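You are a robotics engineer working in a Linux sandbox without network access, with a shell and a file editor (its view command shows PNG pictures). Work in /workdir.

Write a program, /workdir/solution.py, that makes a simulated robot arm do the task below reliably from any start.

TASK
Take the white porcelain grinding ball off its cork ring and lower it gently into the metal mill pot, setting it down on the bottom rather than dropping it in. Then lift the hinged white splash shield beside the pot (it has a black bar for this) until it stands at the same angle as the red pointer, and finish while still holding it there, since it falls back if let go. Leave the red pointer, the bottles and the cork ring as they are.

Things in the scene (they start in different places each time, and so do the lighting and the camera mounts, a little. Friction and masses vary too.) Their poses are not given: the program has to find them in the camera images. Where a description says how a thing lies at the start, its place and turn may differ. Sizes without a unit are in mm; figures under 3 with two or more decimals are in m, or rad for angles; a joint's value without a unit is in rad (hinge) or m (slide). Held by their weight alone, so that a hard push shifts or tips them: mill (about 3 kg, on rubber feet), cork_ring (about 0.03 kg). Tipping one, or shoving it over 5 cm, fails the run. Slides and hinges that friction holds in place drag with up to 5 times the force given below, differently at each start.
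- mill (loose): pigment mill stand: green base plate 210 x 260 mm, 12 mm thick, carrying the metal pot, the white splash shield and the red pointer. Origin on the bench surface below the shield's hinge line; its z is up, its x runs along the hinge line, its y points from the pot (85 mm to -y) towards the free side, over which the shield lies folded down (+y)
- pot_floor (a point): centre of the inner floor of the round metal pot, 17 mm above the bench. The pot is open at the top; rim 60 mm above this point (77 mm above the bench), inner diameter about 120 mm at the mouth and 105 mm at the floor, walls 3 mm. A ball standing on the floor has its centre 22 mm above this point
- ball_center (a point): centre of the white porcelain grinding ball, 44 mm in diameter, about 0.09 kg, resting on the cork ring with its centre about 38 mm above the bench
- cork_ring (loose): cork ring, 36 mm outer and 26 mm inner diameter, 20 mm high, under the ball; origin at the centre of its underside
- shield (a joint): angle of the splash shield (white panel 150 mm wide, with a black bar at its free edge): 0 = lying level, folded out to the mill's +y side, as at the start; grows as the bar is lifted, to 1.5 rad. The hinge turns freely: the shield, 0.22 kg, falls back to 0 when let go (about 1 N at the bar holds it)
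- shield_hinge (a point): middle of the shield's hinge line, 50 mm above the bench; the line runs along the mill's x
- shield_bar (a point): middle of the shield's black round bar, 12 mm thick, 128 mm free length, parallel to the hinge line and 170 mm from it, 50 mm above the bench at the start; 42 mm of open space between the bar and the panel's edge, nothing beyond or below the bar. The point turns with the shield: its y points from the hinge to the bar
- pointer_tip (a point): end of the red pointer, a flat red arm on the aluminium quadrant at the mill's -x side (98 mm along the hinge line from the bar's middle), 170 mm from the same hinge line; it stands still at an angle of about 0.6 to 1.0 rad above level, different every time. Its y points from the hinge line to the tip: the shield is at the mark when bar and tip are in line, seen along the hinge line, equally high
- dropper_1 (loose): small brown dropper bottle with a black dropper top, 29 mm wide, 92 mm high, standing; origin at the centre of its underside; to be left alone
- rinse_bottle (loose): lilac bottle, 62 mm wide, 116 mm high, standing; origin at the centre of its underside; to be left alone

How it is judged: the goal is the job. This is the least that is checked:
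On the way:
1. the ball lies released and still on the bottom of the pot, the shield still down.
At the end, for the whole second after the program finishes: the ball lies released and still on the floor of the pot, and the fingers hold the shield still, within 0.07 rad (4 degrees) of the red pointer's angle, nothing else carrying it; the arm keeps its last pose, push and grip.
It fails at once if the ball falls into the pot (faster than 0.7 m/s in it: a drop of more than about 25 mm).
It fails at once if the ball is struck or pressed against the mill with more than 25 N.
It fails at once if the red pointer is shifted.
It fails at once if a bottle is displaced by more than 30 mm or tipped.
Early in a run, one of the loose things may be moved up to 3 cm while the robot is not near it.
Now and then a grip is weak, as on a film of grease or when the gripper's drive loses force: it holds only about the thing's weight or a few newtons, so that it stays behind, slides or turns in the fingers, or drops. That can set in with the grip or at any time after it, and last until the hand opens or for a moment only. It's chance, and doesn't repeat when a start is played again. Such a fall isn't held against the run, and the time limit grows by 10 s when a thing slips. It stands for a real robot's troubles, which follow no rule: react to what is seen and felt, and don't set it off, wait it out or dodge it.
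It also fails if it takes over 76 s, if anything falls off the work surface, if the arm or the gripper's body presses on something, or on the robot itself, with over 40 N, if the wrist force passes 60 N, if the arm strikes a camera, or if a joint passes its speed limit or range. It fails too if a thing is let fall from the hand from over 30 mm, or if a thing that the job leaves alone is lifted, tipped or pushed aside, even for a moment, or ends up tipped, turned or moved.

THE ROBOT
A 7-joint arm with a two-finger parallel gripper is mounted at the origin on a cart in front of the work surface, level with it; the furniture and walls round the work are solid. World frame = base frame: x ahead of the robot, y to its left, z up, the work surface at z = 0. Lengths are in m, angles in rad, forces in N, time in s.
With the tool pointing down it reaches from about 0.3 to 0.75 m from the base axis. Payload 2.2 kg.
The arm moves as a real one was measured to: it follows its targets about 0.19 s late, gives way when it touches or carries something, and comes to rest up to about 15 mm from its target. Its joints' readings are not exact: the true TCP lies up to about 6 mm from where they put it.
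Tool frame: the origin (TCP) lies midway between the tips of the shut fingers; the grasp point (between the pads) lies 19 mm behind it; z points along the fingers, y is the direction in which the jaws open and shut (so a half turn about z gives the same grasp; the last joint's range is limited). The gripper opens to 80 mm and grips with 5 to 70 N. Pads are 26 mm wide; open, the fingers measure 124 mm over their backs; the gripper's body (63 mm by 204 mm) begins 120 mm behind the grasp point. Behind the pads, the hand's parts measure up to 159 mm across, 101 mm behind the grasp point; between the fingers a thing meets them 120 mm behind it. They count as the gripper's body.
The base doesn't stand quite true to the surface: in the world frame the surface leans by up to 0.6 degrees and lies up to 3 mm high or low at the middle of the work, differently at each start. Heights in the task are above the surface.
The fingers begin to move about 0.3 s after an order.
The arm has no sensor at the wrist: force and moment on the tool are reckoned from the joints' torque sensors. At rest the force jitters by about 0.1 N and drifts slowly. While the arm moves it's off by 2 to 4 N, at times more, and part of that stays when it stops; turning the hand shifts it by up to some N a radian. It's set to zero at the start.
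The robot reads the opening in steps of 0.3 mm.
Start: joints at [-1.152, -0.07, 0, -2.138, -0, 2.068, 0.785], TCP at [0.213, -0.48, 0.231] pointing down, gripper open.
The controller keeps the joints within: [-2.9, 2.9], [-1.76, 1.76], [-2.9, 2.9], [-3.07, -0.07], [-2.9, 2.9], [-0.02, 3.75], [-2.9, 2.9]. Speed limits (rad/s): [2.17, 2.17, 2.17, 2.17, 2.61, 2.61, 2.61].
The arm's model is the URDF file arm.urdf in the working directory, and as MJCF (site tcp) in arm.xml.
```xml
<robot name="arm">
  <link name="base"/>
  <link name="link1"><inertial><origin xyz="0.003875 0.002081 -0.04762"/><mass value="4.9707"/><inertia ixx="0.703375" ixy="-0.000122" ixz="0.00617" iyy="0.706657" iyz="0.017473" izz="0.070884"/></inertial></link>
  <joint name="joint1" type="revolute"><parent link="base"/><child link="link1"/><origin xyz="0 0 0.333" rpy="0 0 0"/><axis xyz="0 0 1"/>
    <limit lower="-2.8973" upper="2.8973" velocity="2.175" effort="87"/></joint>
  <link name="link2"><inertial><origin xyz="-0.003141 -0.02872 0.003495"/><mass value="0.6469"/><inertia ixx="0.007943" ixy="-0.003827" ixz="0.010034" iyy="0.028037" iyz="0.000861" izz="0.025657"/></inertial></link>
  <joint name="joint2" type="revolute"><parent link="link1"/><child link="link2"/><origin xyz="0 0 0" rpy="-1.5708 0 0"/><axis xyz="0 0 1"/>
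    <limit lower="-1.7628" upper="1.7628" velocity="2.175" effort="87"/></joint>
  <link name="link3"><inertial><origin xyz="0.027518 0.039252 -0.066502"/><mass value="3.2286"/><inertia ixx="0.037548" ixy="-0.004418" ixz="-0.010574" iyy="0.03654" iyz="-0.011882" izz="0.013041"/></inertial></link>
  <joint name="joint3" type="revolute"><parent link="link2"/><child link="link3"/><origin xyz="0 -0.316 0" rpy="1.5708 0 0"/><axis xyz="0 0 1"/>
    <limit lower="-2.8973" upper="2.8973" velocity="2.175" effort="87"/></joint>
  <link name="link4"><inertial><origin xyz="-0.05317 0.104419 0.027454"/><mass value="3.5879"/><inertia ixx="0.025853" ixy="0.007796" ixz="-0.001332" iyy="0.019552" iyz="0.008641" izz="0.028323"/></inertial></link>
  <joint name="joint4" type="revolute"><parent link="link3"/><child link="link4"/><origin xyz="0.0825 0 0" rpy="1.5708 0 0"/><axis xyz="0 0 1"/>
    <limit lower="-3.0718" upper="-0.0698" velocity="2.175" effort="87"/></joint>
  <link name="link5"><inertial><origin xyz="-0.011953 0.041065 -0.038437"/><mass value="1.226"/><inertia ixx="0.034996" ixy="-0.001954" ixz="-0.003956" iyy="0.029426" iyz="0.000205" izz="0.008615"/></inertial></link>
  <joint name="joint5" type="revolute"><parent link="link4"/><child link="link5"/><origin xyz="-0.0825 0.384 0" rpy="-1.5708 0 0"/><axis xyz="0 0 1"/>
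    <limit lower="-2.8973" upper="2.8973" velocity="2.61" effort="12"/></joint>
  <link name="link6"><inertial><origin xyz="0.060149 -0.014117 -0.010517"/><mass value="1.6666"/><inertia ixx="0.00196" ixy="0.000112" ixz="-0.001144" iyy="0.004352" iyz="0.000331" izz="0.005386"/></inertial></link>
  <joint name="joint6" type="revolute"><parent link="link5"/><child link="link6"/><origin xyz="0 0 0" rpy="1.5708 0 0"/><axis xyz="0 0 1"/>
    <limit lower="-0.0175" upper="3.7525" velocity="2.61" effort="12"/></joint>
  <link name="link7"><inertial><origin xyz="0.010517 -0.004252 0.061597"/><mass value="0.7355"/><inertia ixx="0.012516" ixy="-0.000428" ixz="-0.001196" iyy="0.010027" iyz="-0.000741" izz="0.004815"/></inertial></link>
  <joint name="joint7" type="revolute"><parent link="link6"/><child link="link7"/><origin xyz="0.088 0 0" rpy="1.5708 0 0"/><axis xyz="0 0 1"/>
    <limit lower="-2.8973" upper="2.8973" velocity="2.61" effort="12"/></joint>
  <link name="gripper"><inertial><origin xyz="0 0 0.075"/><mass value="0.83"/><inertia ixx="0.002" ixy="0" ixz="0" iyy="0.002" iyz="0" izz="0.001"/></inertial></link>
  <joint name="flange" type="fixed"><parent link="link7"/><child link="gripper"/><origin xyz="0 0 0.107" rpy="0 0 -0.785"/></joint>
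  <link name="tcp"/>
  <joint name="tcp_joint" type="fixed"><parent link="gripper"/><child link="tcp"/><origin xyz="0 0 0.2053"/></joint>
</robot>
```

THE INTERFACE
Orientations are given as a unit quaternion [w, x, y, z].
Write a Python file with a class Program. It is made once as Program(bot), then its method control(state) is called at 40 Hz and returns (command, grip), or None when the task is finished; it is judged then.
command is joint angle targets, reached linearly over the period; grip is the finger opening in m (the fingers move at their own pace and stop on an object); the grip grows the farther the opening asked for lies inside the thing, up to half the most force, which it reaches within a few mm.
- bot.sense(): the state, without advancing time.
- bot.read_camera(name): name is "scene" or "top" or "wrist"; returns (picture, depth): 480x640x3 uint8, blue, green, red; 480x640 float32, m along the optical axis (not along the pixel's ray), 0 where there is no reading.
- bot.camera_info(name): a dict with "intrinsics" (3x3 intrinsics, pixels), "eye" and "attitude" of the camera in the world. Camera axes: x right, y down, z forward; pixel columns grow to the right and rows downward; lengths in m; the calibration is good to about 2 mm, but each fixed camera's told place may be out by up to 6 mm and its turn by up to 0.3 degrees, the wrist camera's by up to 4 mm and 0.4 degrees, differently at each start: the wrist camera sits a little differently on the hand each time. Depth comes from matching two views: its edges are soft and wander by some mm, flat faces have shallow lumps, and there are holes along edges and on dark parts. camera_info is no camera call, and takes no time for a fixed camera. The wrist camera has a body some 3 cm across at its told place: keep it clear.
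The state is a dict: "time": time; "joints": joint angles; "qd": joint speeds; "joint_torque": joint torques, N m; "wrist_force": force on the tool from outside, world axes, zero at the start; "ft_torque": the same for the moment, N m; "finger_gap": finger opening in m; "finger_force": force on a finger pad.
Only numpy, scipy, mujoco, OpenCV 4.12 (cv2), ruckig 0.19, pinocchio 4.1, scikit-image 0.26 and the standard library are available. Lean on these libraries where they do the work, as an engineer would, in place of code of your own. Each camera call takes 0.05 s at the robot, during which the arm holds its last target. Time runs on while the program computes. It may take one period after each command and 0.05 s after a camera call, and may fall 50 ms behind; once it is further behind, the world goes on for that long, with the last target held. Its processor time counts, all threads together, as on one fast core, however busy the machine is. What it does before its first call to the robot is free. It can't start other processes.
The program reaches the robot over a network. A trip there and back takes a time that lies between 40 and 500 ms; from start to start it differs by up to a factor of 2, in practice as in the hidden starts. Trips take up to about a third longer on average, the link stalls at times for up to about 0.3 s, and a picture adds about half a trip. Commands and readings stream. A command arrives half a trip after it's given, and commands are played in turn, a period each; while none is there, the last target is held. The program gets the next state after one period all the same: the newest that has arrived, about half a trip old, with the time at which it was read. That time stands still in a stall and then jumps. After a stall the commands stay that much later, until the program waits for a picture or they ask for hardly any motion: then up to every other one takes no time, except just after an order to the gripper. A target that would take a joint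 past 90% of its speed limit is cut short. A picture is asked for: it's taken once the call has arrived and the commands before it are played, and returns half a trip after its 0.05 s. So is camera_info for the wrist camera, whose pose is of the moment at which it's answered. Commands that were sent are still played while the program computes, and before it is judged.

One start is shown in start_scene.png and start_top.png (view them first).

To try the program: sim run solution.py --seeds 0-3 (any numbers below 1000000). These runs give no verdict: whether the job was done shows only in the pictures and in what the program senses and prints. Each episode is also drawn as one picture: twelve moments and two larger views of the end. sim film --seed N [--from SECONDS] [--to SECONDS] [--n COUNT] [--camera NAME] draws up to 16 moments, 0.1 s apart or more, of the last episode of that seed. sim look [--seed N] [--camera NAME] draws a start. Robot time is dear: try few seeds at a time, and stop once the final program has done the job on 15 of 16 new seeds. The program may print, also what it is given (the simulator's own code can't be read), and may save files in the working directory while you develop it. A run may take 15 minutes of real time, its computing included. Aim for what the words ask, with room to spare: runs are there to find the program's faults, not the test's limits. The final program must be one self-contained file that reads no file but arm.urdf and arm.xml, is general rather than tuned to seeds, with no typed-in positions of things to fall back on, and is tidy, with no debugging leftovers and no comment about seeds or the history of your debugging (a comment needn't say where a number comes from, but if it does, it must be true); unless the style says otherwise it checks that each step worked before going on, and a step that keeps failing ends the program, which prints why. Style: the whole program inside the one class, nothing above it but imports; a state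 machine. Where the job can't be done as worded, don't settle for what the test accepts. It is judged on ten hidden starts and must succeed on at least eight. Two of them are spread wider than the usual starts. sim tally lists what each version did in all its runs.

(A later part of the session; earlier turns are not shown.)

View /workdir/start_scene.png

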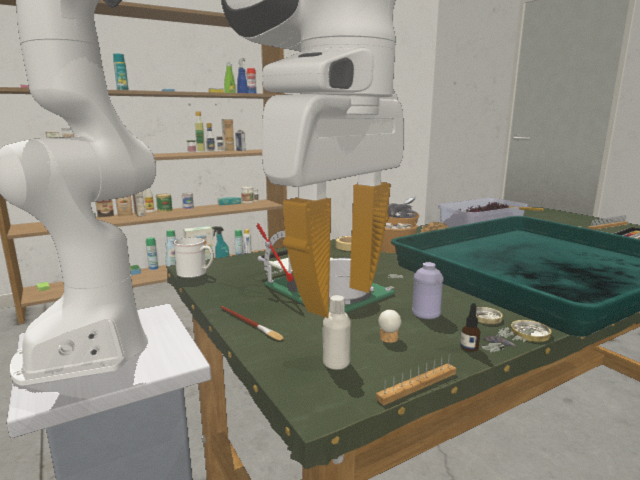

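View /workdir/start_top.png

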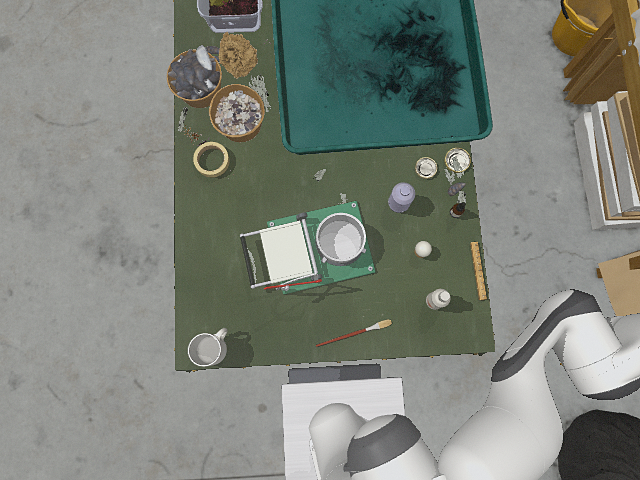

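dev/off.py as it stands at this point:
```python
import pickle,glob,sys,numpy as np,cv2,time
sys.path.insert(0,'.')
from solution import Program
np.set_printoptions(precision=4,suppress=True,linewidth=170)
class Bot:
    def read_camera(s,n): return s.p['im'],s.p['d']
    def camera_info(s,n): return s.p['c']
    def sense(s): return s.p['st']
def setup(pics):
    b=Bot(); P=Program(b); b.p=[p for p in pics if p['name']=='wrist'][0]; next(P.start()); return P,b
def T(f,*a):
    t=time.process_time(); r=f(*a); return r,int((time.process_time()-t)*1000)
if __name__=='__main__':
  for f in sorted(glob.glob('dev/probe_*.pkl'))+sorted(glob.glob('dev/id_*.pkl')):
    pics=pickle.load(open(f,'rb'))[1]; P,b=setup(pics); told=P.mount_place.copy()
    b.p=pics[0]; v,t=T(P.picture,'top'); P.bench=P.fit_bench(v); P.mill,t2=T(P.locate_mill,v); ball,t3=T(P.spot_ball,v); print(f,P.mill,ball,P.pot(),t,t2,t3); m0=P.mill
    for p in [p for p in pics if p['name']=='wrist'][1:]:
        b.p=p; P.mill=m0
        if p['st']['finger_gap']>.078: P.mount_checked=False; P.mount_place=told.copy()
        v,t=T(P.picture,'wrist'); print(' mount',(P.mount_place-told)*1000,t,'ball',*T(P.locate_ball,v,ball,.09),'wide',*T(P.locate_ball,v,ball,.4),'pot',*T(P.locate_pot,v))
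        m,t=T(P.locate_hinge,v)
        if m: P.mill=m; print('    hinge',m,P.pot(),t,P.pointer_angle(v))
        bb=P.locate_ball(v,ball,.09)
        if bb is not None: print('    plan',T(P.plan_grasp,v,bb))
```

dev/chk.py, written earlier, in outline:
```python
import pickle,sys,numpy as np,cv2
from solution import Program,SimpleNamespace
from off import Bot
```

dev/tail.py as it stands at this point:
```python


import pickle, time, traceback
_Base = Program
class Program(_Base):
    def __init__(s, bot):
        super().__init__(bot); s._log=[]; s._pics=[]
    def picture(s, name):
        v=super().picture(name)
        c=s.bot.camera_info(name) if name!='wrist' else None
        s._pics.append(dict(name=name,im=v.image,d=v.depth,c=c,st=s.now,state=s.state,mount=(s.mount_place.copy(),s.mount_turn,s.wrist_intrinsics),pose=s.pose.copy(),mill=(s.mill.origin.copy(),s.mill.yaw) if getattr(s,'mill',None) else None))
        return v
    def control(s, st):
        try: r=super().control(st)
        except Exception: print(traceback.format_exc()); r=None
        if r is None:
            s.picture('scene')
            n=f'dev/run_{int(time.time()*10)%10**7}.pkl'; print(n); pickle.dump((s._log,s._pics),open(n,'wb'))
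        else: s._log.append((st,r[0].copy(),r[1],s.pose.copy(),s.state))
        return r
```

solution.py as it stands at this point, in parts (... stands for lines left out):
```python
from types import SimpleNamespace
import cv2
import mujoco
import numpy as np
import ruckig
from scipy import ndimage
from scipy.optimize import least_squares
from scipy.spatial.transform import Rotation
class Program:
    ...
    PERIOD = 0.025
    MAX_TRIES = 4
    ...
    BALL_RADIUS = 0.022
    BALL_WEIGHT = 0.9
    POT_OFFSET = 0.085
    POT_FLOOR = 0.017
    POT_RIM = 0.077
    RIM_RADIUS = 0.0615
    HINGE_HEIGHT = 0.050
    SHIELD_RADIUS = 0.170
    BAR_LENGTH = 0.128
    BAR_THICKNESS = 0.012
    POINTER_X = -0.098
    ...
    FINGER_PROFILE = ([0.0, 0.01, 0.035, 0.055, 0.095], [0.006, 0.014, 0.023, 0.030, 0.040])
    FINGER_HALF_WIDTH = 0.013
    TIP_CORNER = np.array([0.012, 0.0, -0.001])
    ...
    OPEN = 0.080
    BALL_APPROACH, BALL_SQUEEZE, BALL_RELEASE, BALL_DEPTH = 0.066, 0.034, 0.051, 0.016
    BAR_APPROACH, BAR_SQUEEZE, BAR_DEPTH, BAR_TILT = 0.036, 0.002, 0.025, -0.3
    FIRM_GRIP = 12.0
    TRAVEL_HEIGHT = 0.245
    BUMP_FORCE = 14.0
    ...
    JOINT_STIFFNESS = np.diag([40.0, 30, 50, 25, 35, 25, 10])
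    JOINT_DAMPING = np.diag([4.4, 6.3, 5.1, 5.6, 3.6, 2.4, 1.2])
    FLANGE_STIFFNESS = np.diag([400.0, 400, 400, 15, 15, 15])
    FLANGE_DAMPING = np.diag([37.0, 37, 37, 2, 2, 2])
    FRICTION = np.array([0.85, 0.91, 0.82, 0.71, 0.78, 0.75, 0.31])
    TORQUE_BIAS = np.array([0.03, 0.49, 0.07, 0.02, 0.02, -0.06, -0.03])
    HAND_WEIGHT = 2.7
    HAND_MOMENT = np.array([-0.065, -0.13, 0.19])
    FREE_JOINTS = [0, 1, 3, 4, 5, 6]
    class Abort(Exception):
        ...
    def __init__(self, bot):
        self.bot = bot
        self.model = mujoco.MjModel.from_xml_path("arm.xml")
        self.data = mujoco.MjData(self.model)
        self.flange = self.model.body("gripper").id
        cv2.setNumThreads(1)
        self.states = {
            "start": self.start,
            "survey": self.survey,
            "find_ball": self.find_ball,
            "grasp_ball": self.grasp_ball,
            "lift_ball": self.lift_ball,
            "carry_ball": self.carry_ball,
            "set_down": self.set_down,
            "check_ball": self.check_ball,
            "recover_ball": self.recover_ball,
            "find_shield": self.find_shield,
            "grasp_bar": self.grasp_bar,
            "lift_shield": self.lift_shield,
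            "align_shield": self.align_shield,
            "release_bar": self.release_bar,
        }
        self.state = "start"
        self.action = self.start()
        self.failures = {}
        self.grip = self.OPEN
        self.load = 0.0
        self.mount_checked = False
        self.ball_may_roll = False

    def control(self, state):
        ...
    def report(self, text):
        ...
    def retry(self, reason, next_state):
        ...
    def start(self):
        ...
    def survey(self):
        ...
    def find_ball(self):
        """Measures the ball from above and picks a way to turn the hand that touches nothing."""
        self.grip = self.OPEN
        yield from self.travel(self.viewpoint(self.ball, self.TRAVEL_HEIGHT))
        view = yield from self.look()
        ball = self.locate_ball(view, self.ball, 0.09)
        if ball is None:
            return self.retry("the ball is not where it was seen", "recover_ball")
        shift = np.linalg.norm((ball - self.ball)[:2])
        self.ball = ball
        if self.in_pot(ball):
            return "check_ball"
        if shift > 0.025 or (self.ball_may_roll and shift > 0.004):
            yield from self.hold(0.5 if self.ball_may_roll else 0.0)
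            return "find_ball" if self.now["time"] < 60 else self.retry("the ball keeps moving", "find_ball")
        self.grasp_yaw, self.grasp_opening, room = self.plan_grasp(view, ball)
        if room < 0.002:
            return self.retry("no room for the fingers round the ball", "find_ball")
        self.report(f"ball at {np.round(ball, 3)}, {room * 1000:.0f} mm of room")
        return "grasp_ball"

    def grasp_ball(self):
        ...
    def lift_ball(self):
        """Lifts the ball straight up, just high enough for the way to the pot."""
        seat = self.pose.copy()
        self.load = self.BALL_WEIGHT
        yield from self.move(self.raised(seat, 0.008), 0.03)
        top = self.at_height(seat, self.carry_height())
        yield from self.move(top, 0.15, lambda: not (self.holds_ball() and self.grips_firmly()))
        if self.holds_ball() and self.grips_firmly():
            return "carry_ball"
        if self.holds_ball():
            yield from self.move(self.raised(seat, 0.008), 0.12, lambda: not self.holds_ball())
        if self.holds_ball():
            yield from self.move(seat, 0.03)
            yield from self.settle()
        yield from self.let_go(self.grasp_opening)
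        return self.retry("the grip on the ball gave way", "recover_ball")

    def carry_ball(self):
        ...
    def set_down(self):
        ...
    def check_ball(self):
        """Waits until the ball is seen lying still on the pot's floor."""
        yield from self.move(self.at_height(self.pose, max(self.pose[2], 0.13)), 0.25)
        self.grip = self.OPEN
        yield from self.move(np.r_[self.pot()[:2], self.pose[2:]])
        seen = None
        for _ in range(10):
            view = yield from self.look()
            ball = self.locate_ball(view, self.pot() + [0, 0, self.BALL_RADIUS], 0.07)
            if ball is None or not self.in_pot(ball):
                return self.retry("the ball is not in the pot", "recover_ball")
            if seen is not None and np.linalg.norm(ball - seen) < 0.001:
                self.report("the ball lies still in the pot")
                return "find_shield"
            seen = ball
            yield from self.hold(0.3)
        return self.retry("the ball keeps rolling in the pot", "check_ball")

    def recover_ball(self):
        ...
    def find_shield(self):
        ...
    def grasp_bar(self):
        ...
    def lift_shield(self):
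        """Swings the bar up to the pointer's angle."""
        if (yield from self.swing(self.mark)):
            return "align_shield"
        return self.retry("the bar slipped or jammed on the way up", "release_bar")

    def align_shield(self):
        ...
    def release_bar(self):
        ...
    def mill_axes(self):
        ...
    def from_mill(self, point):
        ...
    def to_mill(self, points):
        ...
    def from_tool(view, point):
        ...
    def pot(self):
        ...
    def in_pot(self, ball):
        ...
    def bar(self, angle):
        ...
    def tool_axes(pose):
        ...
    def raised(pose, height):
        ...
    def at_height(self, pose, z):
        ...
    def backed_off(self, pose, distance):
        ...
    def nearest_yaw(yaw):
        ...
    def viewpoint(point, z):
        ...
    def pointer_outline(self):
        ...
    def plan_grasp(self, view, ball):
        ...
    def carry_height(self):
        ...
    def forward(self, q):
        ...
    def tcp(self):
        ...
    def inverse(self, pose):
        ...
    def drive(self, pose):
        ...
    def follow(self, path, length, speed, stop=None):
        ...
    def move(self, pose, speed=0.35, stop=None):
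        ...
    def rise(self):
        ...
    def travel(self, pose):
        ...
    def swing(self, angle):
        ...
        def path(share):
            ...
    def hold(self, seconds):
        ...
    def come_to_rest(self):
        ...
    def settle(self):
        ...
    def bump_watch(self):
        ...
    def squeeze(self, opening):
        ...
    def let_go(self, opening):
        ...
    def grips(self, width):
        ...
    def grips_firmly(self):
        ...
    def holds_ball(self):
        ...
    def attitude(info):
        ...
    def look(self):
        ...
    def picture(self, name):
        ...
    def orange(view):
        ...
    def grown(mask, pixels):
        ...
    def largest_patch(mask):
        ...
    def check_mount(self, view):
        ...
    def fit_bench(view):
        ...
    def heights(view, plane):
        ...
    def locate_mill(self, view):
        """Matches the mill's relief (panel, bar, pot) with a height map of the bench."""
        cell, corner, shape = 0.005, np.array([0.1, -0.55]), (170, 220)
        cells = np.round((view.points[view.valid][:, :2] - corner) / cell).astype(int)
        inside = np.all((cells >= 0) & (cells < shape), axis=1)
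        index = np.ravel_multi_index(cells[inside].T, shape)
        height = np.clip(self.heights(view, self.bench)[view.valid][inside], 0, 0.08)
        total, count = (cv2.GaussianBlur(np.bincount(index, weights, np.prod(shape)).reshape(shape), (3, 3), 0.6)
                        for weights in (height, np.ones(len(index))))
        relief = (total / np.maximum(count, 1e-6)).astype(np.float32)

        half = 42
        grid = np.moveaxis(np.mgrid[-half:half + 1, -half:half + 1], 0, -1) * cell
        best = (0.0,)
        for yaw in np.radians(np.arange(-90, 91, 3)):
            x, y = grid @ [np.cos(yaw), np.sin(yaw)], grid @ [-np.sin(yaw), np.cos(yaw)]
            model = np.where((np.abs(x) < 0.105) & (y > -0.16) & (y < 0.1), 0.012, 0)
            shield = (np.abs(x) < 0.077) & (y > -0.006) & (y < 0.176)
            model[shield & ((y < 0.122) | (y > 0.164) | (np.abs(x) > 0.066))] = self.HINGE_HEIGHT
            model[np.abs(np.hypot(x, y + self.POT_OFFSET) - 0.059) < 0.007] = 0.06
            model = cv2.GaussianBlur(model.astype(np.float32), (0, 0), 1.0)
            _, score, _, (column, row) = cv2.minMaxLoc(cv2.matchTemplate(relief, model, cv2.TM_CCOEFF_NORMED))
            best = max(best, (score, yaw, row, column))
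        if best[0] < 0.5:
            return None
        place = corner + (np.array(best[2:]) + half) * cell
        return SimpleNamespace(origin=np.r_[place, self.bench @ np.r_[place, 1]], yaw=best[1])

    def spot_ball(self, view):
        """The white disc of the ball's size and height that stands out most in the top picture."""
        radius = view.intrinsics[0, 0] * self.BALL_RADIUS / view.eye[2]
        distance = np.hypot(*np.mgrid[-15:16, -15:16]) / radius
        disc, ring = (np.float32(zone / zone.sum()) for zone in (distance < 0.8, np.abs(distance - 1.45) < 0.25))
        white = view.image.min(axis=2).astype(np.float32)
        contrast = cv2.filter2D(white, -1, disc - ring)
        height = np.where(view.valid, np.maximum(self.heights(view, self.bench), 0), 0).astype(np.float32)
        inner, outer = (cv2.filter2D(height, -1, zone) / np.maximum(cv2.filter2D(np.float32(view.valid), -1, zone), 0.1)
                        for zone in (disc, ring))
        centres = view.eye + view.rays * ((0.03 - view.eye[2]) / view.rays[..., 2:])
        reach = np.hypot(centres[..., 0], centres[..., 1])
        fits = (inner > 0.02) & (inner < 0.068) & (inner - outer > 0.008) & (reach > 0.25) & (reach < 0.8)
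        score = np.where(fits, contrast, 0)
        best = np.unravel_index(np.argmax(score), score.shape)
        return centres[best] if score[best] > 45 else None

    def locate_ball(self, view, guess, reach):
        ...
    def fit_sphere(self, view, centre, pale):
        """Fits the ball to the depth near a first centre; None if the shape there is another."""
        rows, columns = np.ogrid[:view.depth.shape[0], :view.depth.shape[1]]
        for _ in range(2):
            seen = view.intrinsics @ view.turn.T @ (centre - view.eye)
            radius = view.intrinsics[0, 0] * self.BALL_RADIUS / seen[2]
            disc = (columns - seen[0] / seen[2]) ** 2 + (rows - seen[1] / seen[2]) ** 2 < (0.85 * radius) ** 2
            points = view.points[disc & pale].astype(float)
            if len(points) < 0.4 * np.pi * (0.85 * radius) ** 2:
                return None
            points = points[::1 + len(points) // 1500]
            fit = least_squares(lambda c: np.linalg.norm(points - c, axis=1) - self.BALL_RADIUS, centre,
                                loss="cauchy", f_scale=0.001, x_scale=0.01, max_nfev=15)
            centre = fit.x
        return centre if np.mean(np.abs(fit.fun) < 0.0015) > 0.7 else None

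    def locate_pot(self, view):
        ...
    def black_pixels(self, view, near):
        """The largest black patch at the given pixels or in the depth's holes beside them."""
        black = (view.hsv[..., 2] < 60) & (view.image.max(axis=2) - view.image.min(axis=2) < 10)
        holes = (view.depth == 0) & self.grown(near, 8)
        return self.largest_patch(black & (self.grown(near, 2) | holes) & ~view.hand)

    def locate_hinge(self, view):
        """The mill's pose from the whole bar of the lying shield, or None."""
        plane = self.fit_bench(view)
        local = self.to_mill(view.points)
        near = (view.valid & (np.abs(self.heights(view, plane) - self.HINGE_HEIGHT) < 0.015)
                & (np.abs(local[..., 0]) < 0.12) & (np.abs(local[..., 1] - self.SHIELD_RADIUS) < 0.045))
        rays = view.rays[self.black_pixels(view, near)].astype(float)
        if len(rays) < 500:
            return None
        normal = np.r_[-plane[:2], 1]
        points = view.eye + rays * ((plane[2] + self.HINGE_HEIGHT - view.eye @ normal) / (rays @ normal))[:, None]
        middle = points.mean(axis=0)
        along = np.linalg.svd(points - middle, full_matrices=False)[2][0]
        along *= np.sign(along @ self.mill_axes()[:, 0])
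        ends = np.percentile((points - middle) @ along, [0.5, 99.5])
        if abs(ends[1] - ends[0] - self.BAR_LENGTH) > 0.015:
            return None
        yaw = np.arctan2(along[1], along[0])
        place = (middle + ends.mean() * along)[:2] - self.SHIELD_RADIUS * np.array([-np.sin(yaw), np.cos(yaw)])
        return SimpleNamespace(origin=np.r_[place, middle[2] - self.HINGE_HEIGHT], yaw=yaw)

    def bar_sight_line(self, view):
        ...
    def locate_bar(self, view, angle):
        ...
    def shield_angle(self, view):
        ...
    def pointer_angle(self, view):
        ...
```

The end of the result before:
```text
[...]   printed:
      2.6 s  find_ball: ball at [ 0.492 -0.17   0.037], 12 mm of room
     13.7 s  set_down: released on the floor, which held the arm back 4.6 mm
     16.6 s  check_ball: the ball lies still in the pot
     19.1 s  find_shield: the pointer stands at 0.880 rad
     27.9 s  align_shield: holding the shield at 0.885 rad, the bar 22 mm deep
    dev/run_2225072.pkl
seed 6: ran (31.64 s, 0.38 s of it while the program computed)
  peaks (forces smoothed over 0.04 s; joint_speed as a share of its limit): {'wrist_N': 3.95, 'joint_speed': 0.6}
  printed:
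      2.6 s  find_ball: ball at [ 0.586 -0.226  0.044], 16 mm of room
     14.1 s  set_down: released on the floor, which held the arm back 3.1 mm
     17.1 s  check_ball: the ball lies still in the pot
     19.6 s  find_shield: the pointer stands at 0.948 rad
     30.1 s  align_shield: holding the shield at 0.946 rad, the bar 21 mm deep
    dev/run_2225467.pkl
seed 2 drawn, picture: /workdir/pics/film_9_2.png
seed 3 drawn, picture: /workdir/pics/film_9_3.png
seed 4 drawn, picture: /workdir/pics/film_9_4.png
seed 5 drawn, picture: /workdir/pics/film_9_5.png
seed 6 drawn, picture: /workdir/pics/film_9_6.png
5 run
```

```bash
cd /workdir; sed -i 's/int(time.time()\*10)%10\*\*7/int(time.time())%10**5}_{int(abs(s._pics[0]["c"]["eye"][0])*1e5)/' dev/tail.py; python3 dev/chk.py dev/run_*.pkl
```

View /workdir/m.png

```text
dev/run_2224135.pkl mount [-0.1  1.5 -0.8] pics 15
  ball in tool [  0.1   0.1 -15.1] height 36.96317089089738 b-b0 [-0.3  0.2 -0. ]
  ring - ball start [1.  0.3] 18.9
  ball - floor [ 0.3 -1.7 21.7]
  pointer: used 0.688 line 0.685 tip-corner 0.655 rmax 167 x -99 n 388 lean 0.000
  shield: used 0.688 panel plane 0.695 n 5576 offset 2.5
dev/run_2225072.pkl mount [-1.6 -1.  -0.1] pics 13
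  ball in tool [  0.5  -0.2 -14.9] height 36.99928412788634 b-b0 [ 0.1  0.3 -0.2]
  ball - floor [-0.  -0.7 21.6]
  pointer: used 0.893 line 0.900 tip-corner 0.849 rmax 166 x -96 n 469 lean 0.006
  shield: used 0.892 panel plane 0.875 n 2830 offset 1.6
dev/run_2225074.pkl mount [-2.6 -0.8 -3.1] pics 13
  ball in tool [  1.8  -0.7 -15.5] height 37.05163874280661 b-b0 [0.2 0.3 0.2]
  ring - ball start [ 3.5 -1. ] 19.3
  ball - floor [-0.  -0.8 21.6]
  pointer: used 0.677 line 0.679 tip-corner 0.635 rmax 168 x -99 n 386 lean 0.001
  shield: used 0.676 panel plane 0.658 n 6117 offset 1.7
dev/run_2225084.pkl mount [ 0.7 -1.5  0.5] pics 14
  ball in tool [  0.5  -0.3 -14.7] height 36.734931260546524 b-b0 [ 0.3  0.5 -0.3]
  ball - floor [ 0.8 -1.6 21.4]
  pointer: used 0.753 line 0.779 tip-corner 0.704 rmax 168 x -99 n 475 lean 0.007
  shield: used 0.751 panel plane 0.764 n 4253 offset 0.1
dev/run_2225467.pkl mount [-1.6 -1.9  2. ] pics 15
  ball in tool [ -0.    0.1 -14.8] height 36.54244329329035 b-b0 [-0.4  0.  -0.3]
  ring - ball start [2.7 1.6] 18.8
  ball - floor [ 0.1 -0.9 21.4]
  pointer: used 0.948 line 0.952 tip-corner 0.903 rmax 168 x -97 n 475 lean 0.003
  shield: used 0.946 panel plane 0.960 n 1893 offset 2.5
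```

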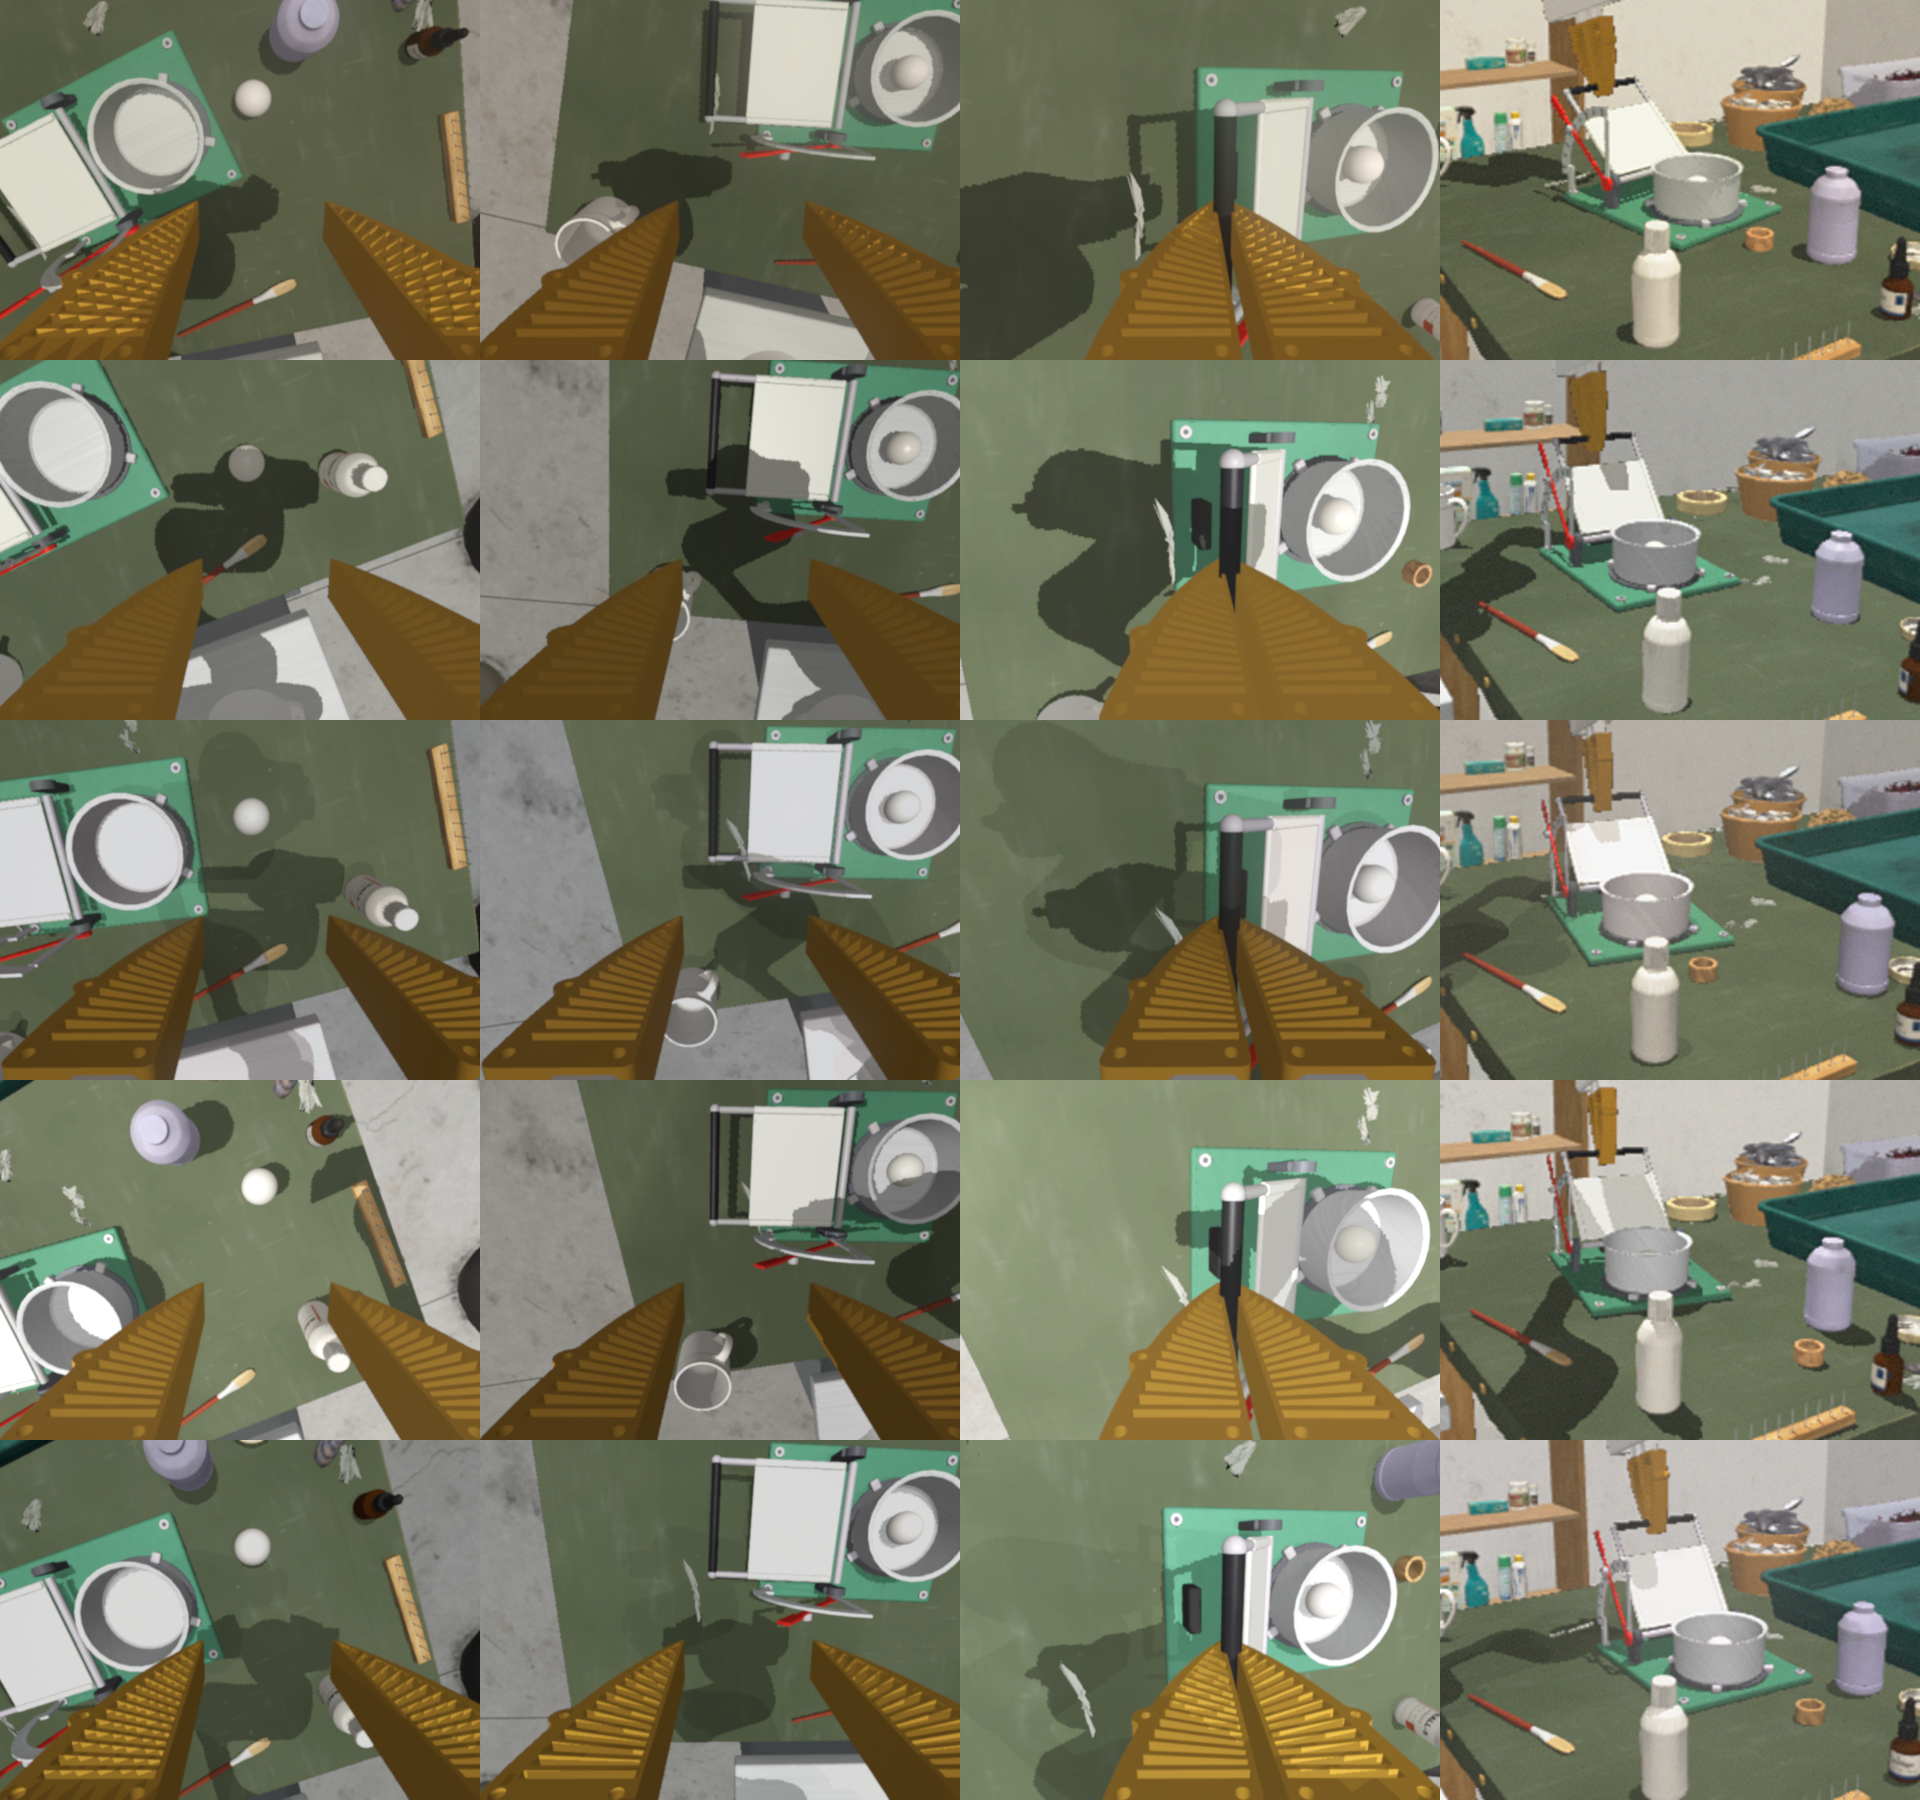

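```bash
cd /workdir; cat > dev/marg.py <<'E'
import pickle,sys,numpy as np,cv2,re
sys.path.insert(0,'.'); sys.path.insert(0,'dev')
src=open('solution.py').read()
src=src.replace("        return centres[best] if","        s2=score.copy(); s2[max(best[0]-15,0):best[0]+15,max(best[1]-15,0):best[1]+15]=0; print('  spot',score[best].round(),s2.max().round(),inner[best].round(3),(inner-outer)[best].round(3))\n        return centres[best] if")
src=src.replace("        if best[0] < 0.5:","        print('  mill score',round(best[0],2))\n        if best[0] < 0.5:")
src=src.replace("        return centre if np.mean","        print('   sphere',np.mean(np.abs(fit.fun) < 0.0015).round(2),round(len(view.points[disc&pale])/(np.pi*(.85*radius)**2),2),int(np.median(view.hsv[disc,1])),round(centre[2],3),end=';')\n        return centre if np.mean")
src=src.replace("        if abs(ends[1]","        print('  bar len',np.diff(ends).round(4),len(rays))\n        if abs(ends[1]")
src=src.replace("        return self.largest_patch(black &","        c=near&(view.hsv[...,2]<200); print('  V',np.percentile(view.hsv[c,2],[10,25,50,75,90]),np.percentile(np.ptp(view.image[c],axis=1),[50,90]),end='');self.dbg=(view,self.largest_patch(black & (self.grown(near, 2) | holes) & ~view.hand))\n        return self.largest_patch(black &")
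exec(src); from off import Bot; from chk import view
np.set_printoptions(precision=1,suppress=True,linewidth=170); ims=[]
def dbg(P):
    v,m=P.dbg; r,c=np.nonzero(m); r,c=int(r.mean()),int(c.mean()); im=np.clip(v.image*2.,0,255).astype('u1'); im[P.grown(m,1)&~m]=(0,0,255); im=cv2.copyMakeBorder(im,110,110,50,50,0); ims.append(cv2.resize(im[r:r+220,c:c+100],None,fx=2,fy=2))
for f in sys.argv[1:]:
    log,pics=pickle.load(open(f,'rb')); P=Program(Bot()); print(f)
    v=view(P,pics[0]); P.bench=P.fit_bench(v); P.locate_mill(v); b=P.spot_ball(v)
    for p in pics:
        if p['name']!='wrist': continue
        v=view(P,p)
        if p['st']['finger_gap']>.078:
            told=np.array([.0769,-.0172,-.1846]); P.mount_place=told; P.check_mount(v); print('  mount',(P.mount_place-told)*1000)
        if p['state'] in('find_ball','check_ball','carry_ball'): P.locate_ball(v,np.r_[v.tcp[:2],.04],.4); print()
        if p['state']=='find_shield': P.locate_hinge(v); dbg(P)
    P.bar_sight_line(view(P,[p for p in pics if p['state']=='grasp_bar'][-1])); dbg(P)
    P.bar_sight_line(view(P,[p for p in pics if p['state']=='align_shield'][-1])); dbg(P); print()
while len(ims)%9: ims.append(ims[0]*0)
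cv2.imwrite('m.png',np.vstack([np.hstack(ims[i:i+9]) for i in range(0,len(ims),9)]))
E
python3 dev/marg.py dev/run_*.pkl
```

View /workdir/m.png

```text
dev/run_2224135.pkl
  mill score 0.9
  spot 141.0 77.0 0.044 0.04
  mount [-0.1  1.5 -0.8]
   sphere 0.96 1.0 25 0.041;
   sphere 0.17 0.99 20 0.027;   sphere 0.39 1.0 21 0.037;   sphere 0.26 1.0 21 0.023;
   sphere 0.97 1.0 27 0.042;
  mount [-1.3  1.6  3.8]
   sphere 0.98 1.0 27 0.042;
  mount [-0.2  1.6 -0.6]
  V [ 47.   51.   55.  121.  165.5] [6. 9.]  bar len [0.1] 1692
  V [34. 38. 42. 45. 51.] [3. 6.]  V [49.4 55.  62.  67.  72. ] [7. 8.]
dev/run_2225072.pkl
  mill score 0.89
  spot 119.0 87.0 0.048 0.045
  mount [-1.6 -1.  -0.1]
   sphere 0.95 0.99 22 0.036;
   sphere 0.42 0.97 12 0.036;   sphere 0.4 1.0 12 0.036;   sphere 0.44 0.92 12 0.034;   sphere 0.42 0.76 12 0.036;
   sphere 0.97 1.0 23 0.04;
  mount [-1.9 -0.9  1.4]
   sphere 0.98 1.0 23 0.04;
  mount [-1.5 -1.2 -0.4]
  V [ 22.  35.  58.  92. 160.] [2. 5.]  bar len [0.1] 1550
  V [20. 22. 23. 37. 60.] [2. 3.]  V [36. 37. 39. 60. 87.] [2. 4.]
dev/run_2225074.pkl
  mill score 0.92
  spot 132.0 72.0 0.044 0.042
  mount [-2.6 -0.8 -3.1]
   sphere 0.95 1.0 8 0.042;
   sphere 0.4 1.0 3 0.038;   sphere 0.45 0.92 3 0.037;   sphere 0.45 1.0 3 0.038;   sphere 0.42 1.0 4 0.039;
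   sphere 0.98 1.0 9 0.043;
  mount [-4.3  0.8  4.1]
   sphere 0.98 1.0 9 0.043;
  mount [-2.8 -0.8 -3.2]
  V [ 39.  41.  49. 128. 175.] [2. 7.]  bar len [0.1] 1703
  V [25. 29. 37. 42. 47.] [1. 3.]  V [38. 43. 51. 55. 59.] [2. 3.]
dev/run_2225084.pkl
  mill score 0.91
  spot 147.0 91.0 0.044 0.039
  mount [ 0.7 -1.5  0.5]
   sphere 0.96 0.99 7 0.038;
   sphere 0.45 1.0 1 0.036;   sphere 0.44 0.93 1 0.035;   sphere 0.44 0.93 8 0.034;   sphere 0.41 1.0 1 0.036;
   sphere 0.99 1.0 16 0.04;
  mount [ 0.9 -1.5  0.6]
   sphere 0.98 1.0 18 0.04;
  mount [ 1.1 -1.5 -0.7]
  V [ 29.  41.  64. 147. 176.] [2. 5.]  bar len [0.1] 784
  V [ 44.  46.  64.  86. 132.] [2. 3.]  V [ 43.  46.  63.  87. 130.] [2. 3.]
dev/run_2225467.pkl
  mill score 0.81
  spot 127.0 64.0 0.046 0.044
  mount [-1.6 -1.9  2. ]
   sphere 0.96 1.0 7 0.044;
   sphere 0.51 0.92 1 0.039;   sphere 0.29 0.99 37 0.027;
   sphere 0.98 1.0 10 0.045;
  mount [-1.7 -1.8  2.9]
   sphere 0.99 1.0 10 0.045;
  mount [-1.4 -2.3  1.3]
  V [ 34.   39.   52.  116.8 185. ] [3. 5.]  bar len [0.1] 1397
  V [27. 33. 38. 46. 56.] [3. 4.]  V [43. 50. 57. 67. 78.] [4. 5.]
```

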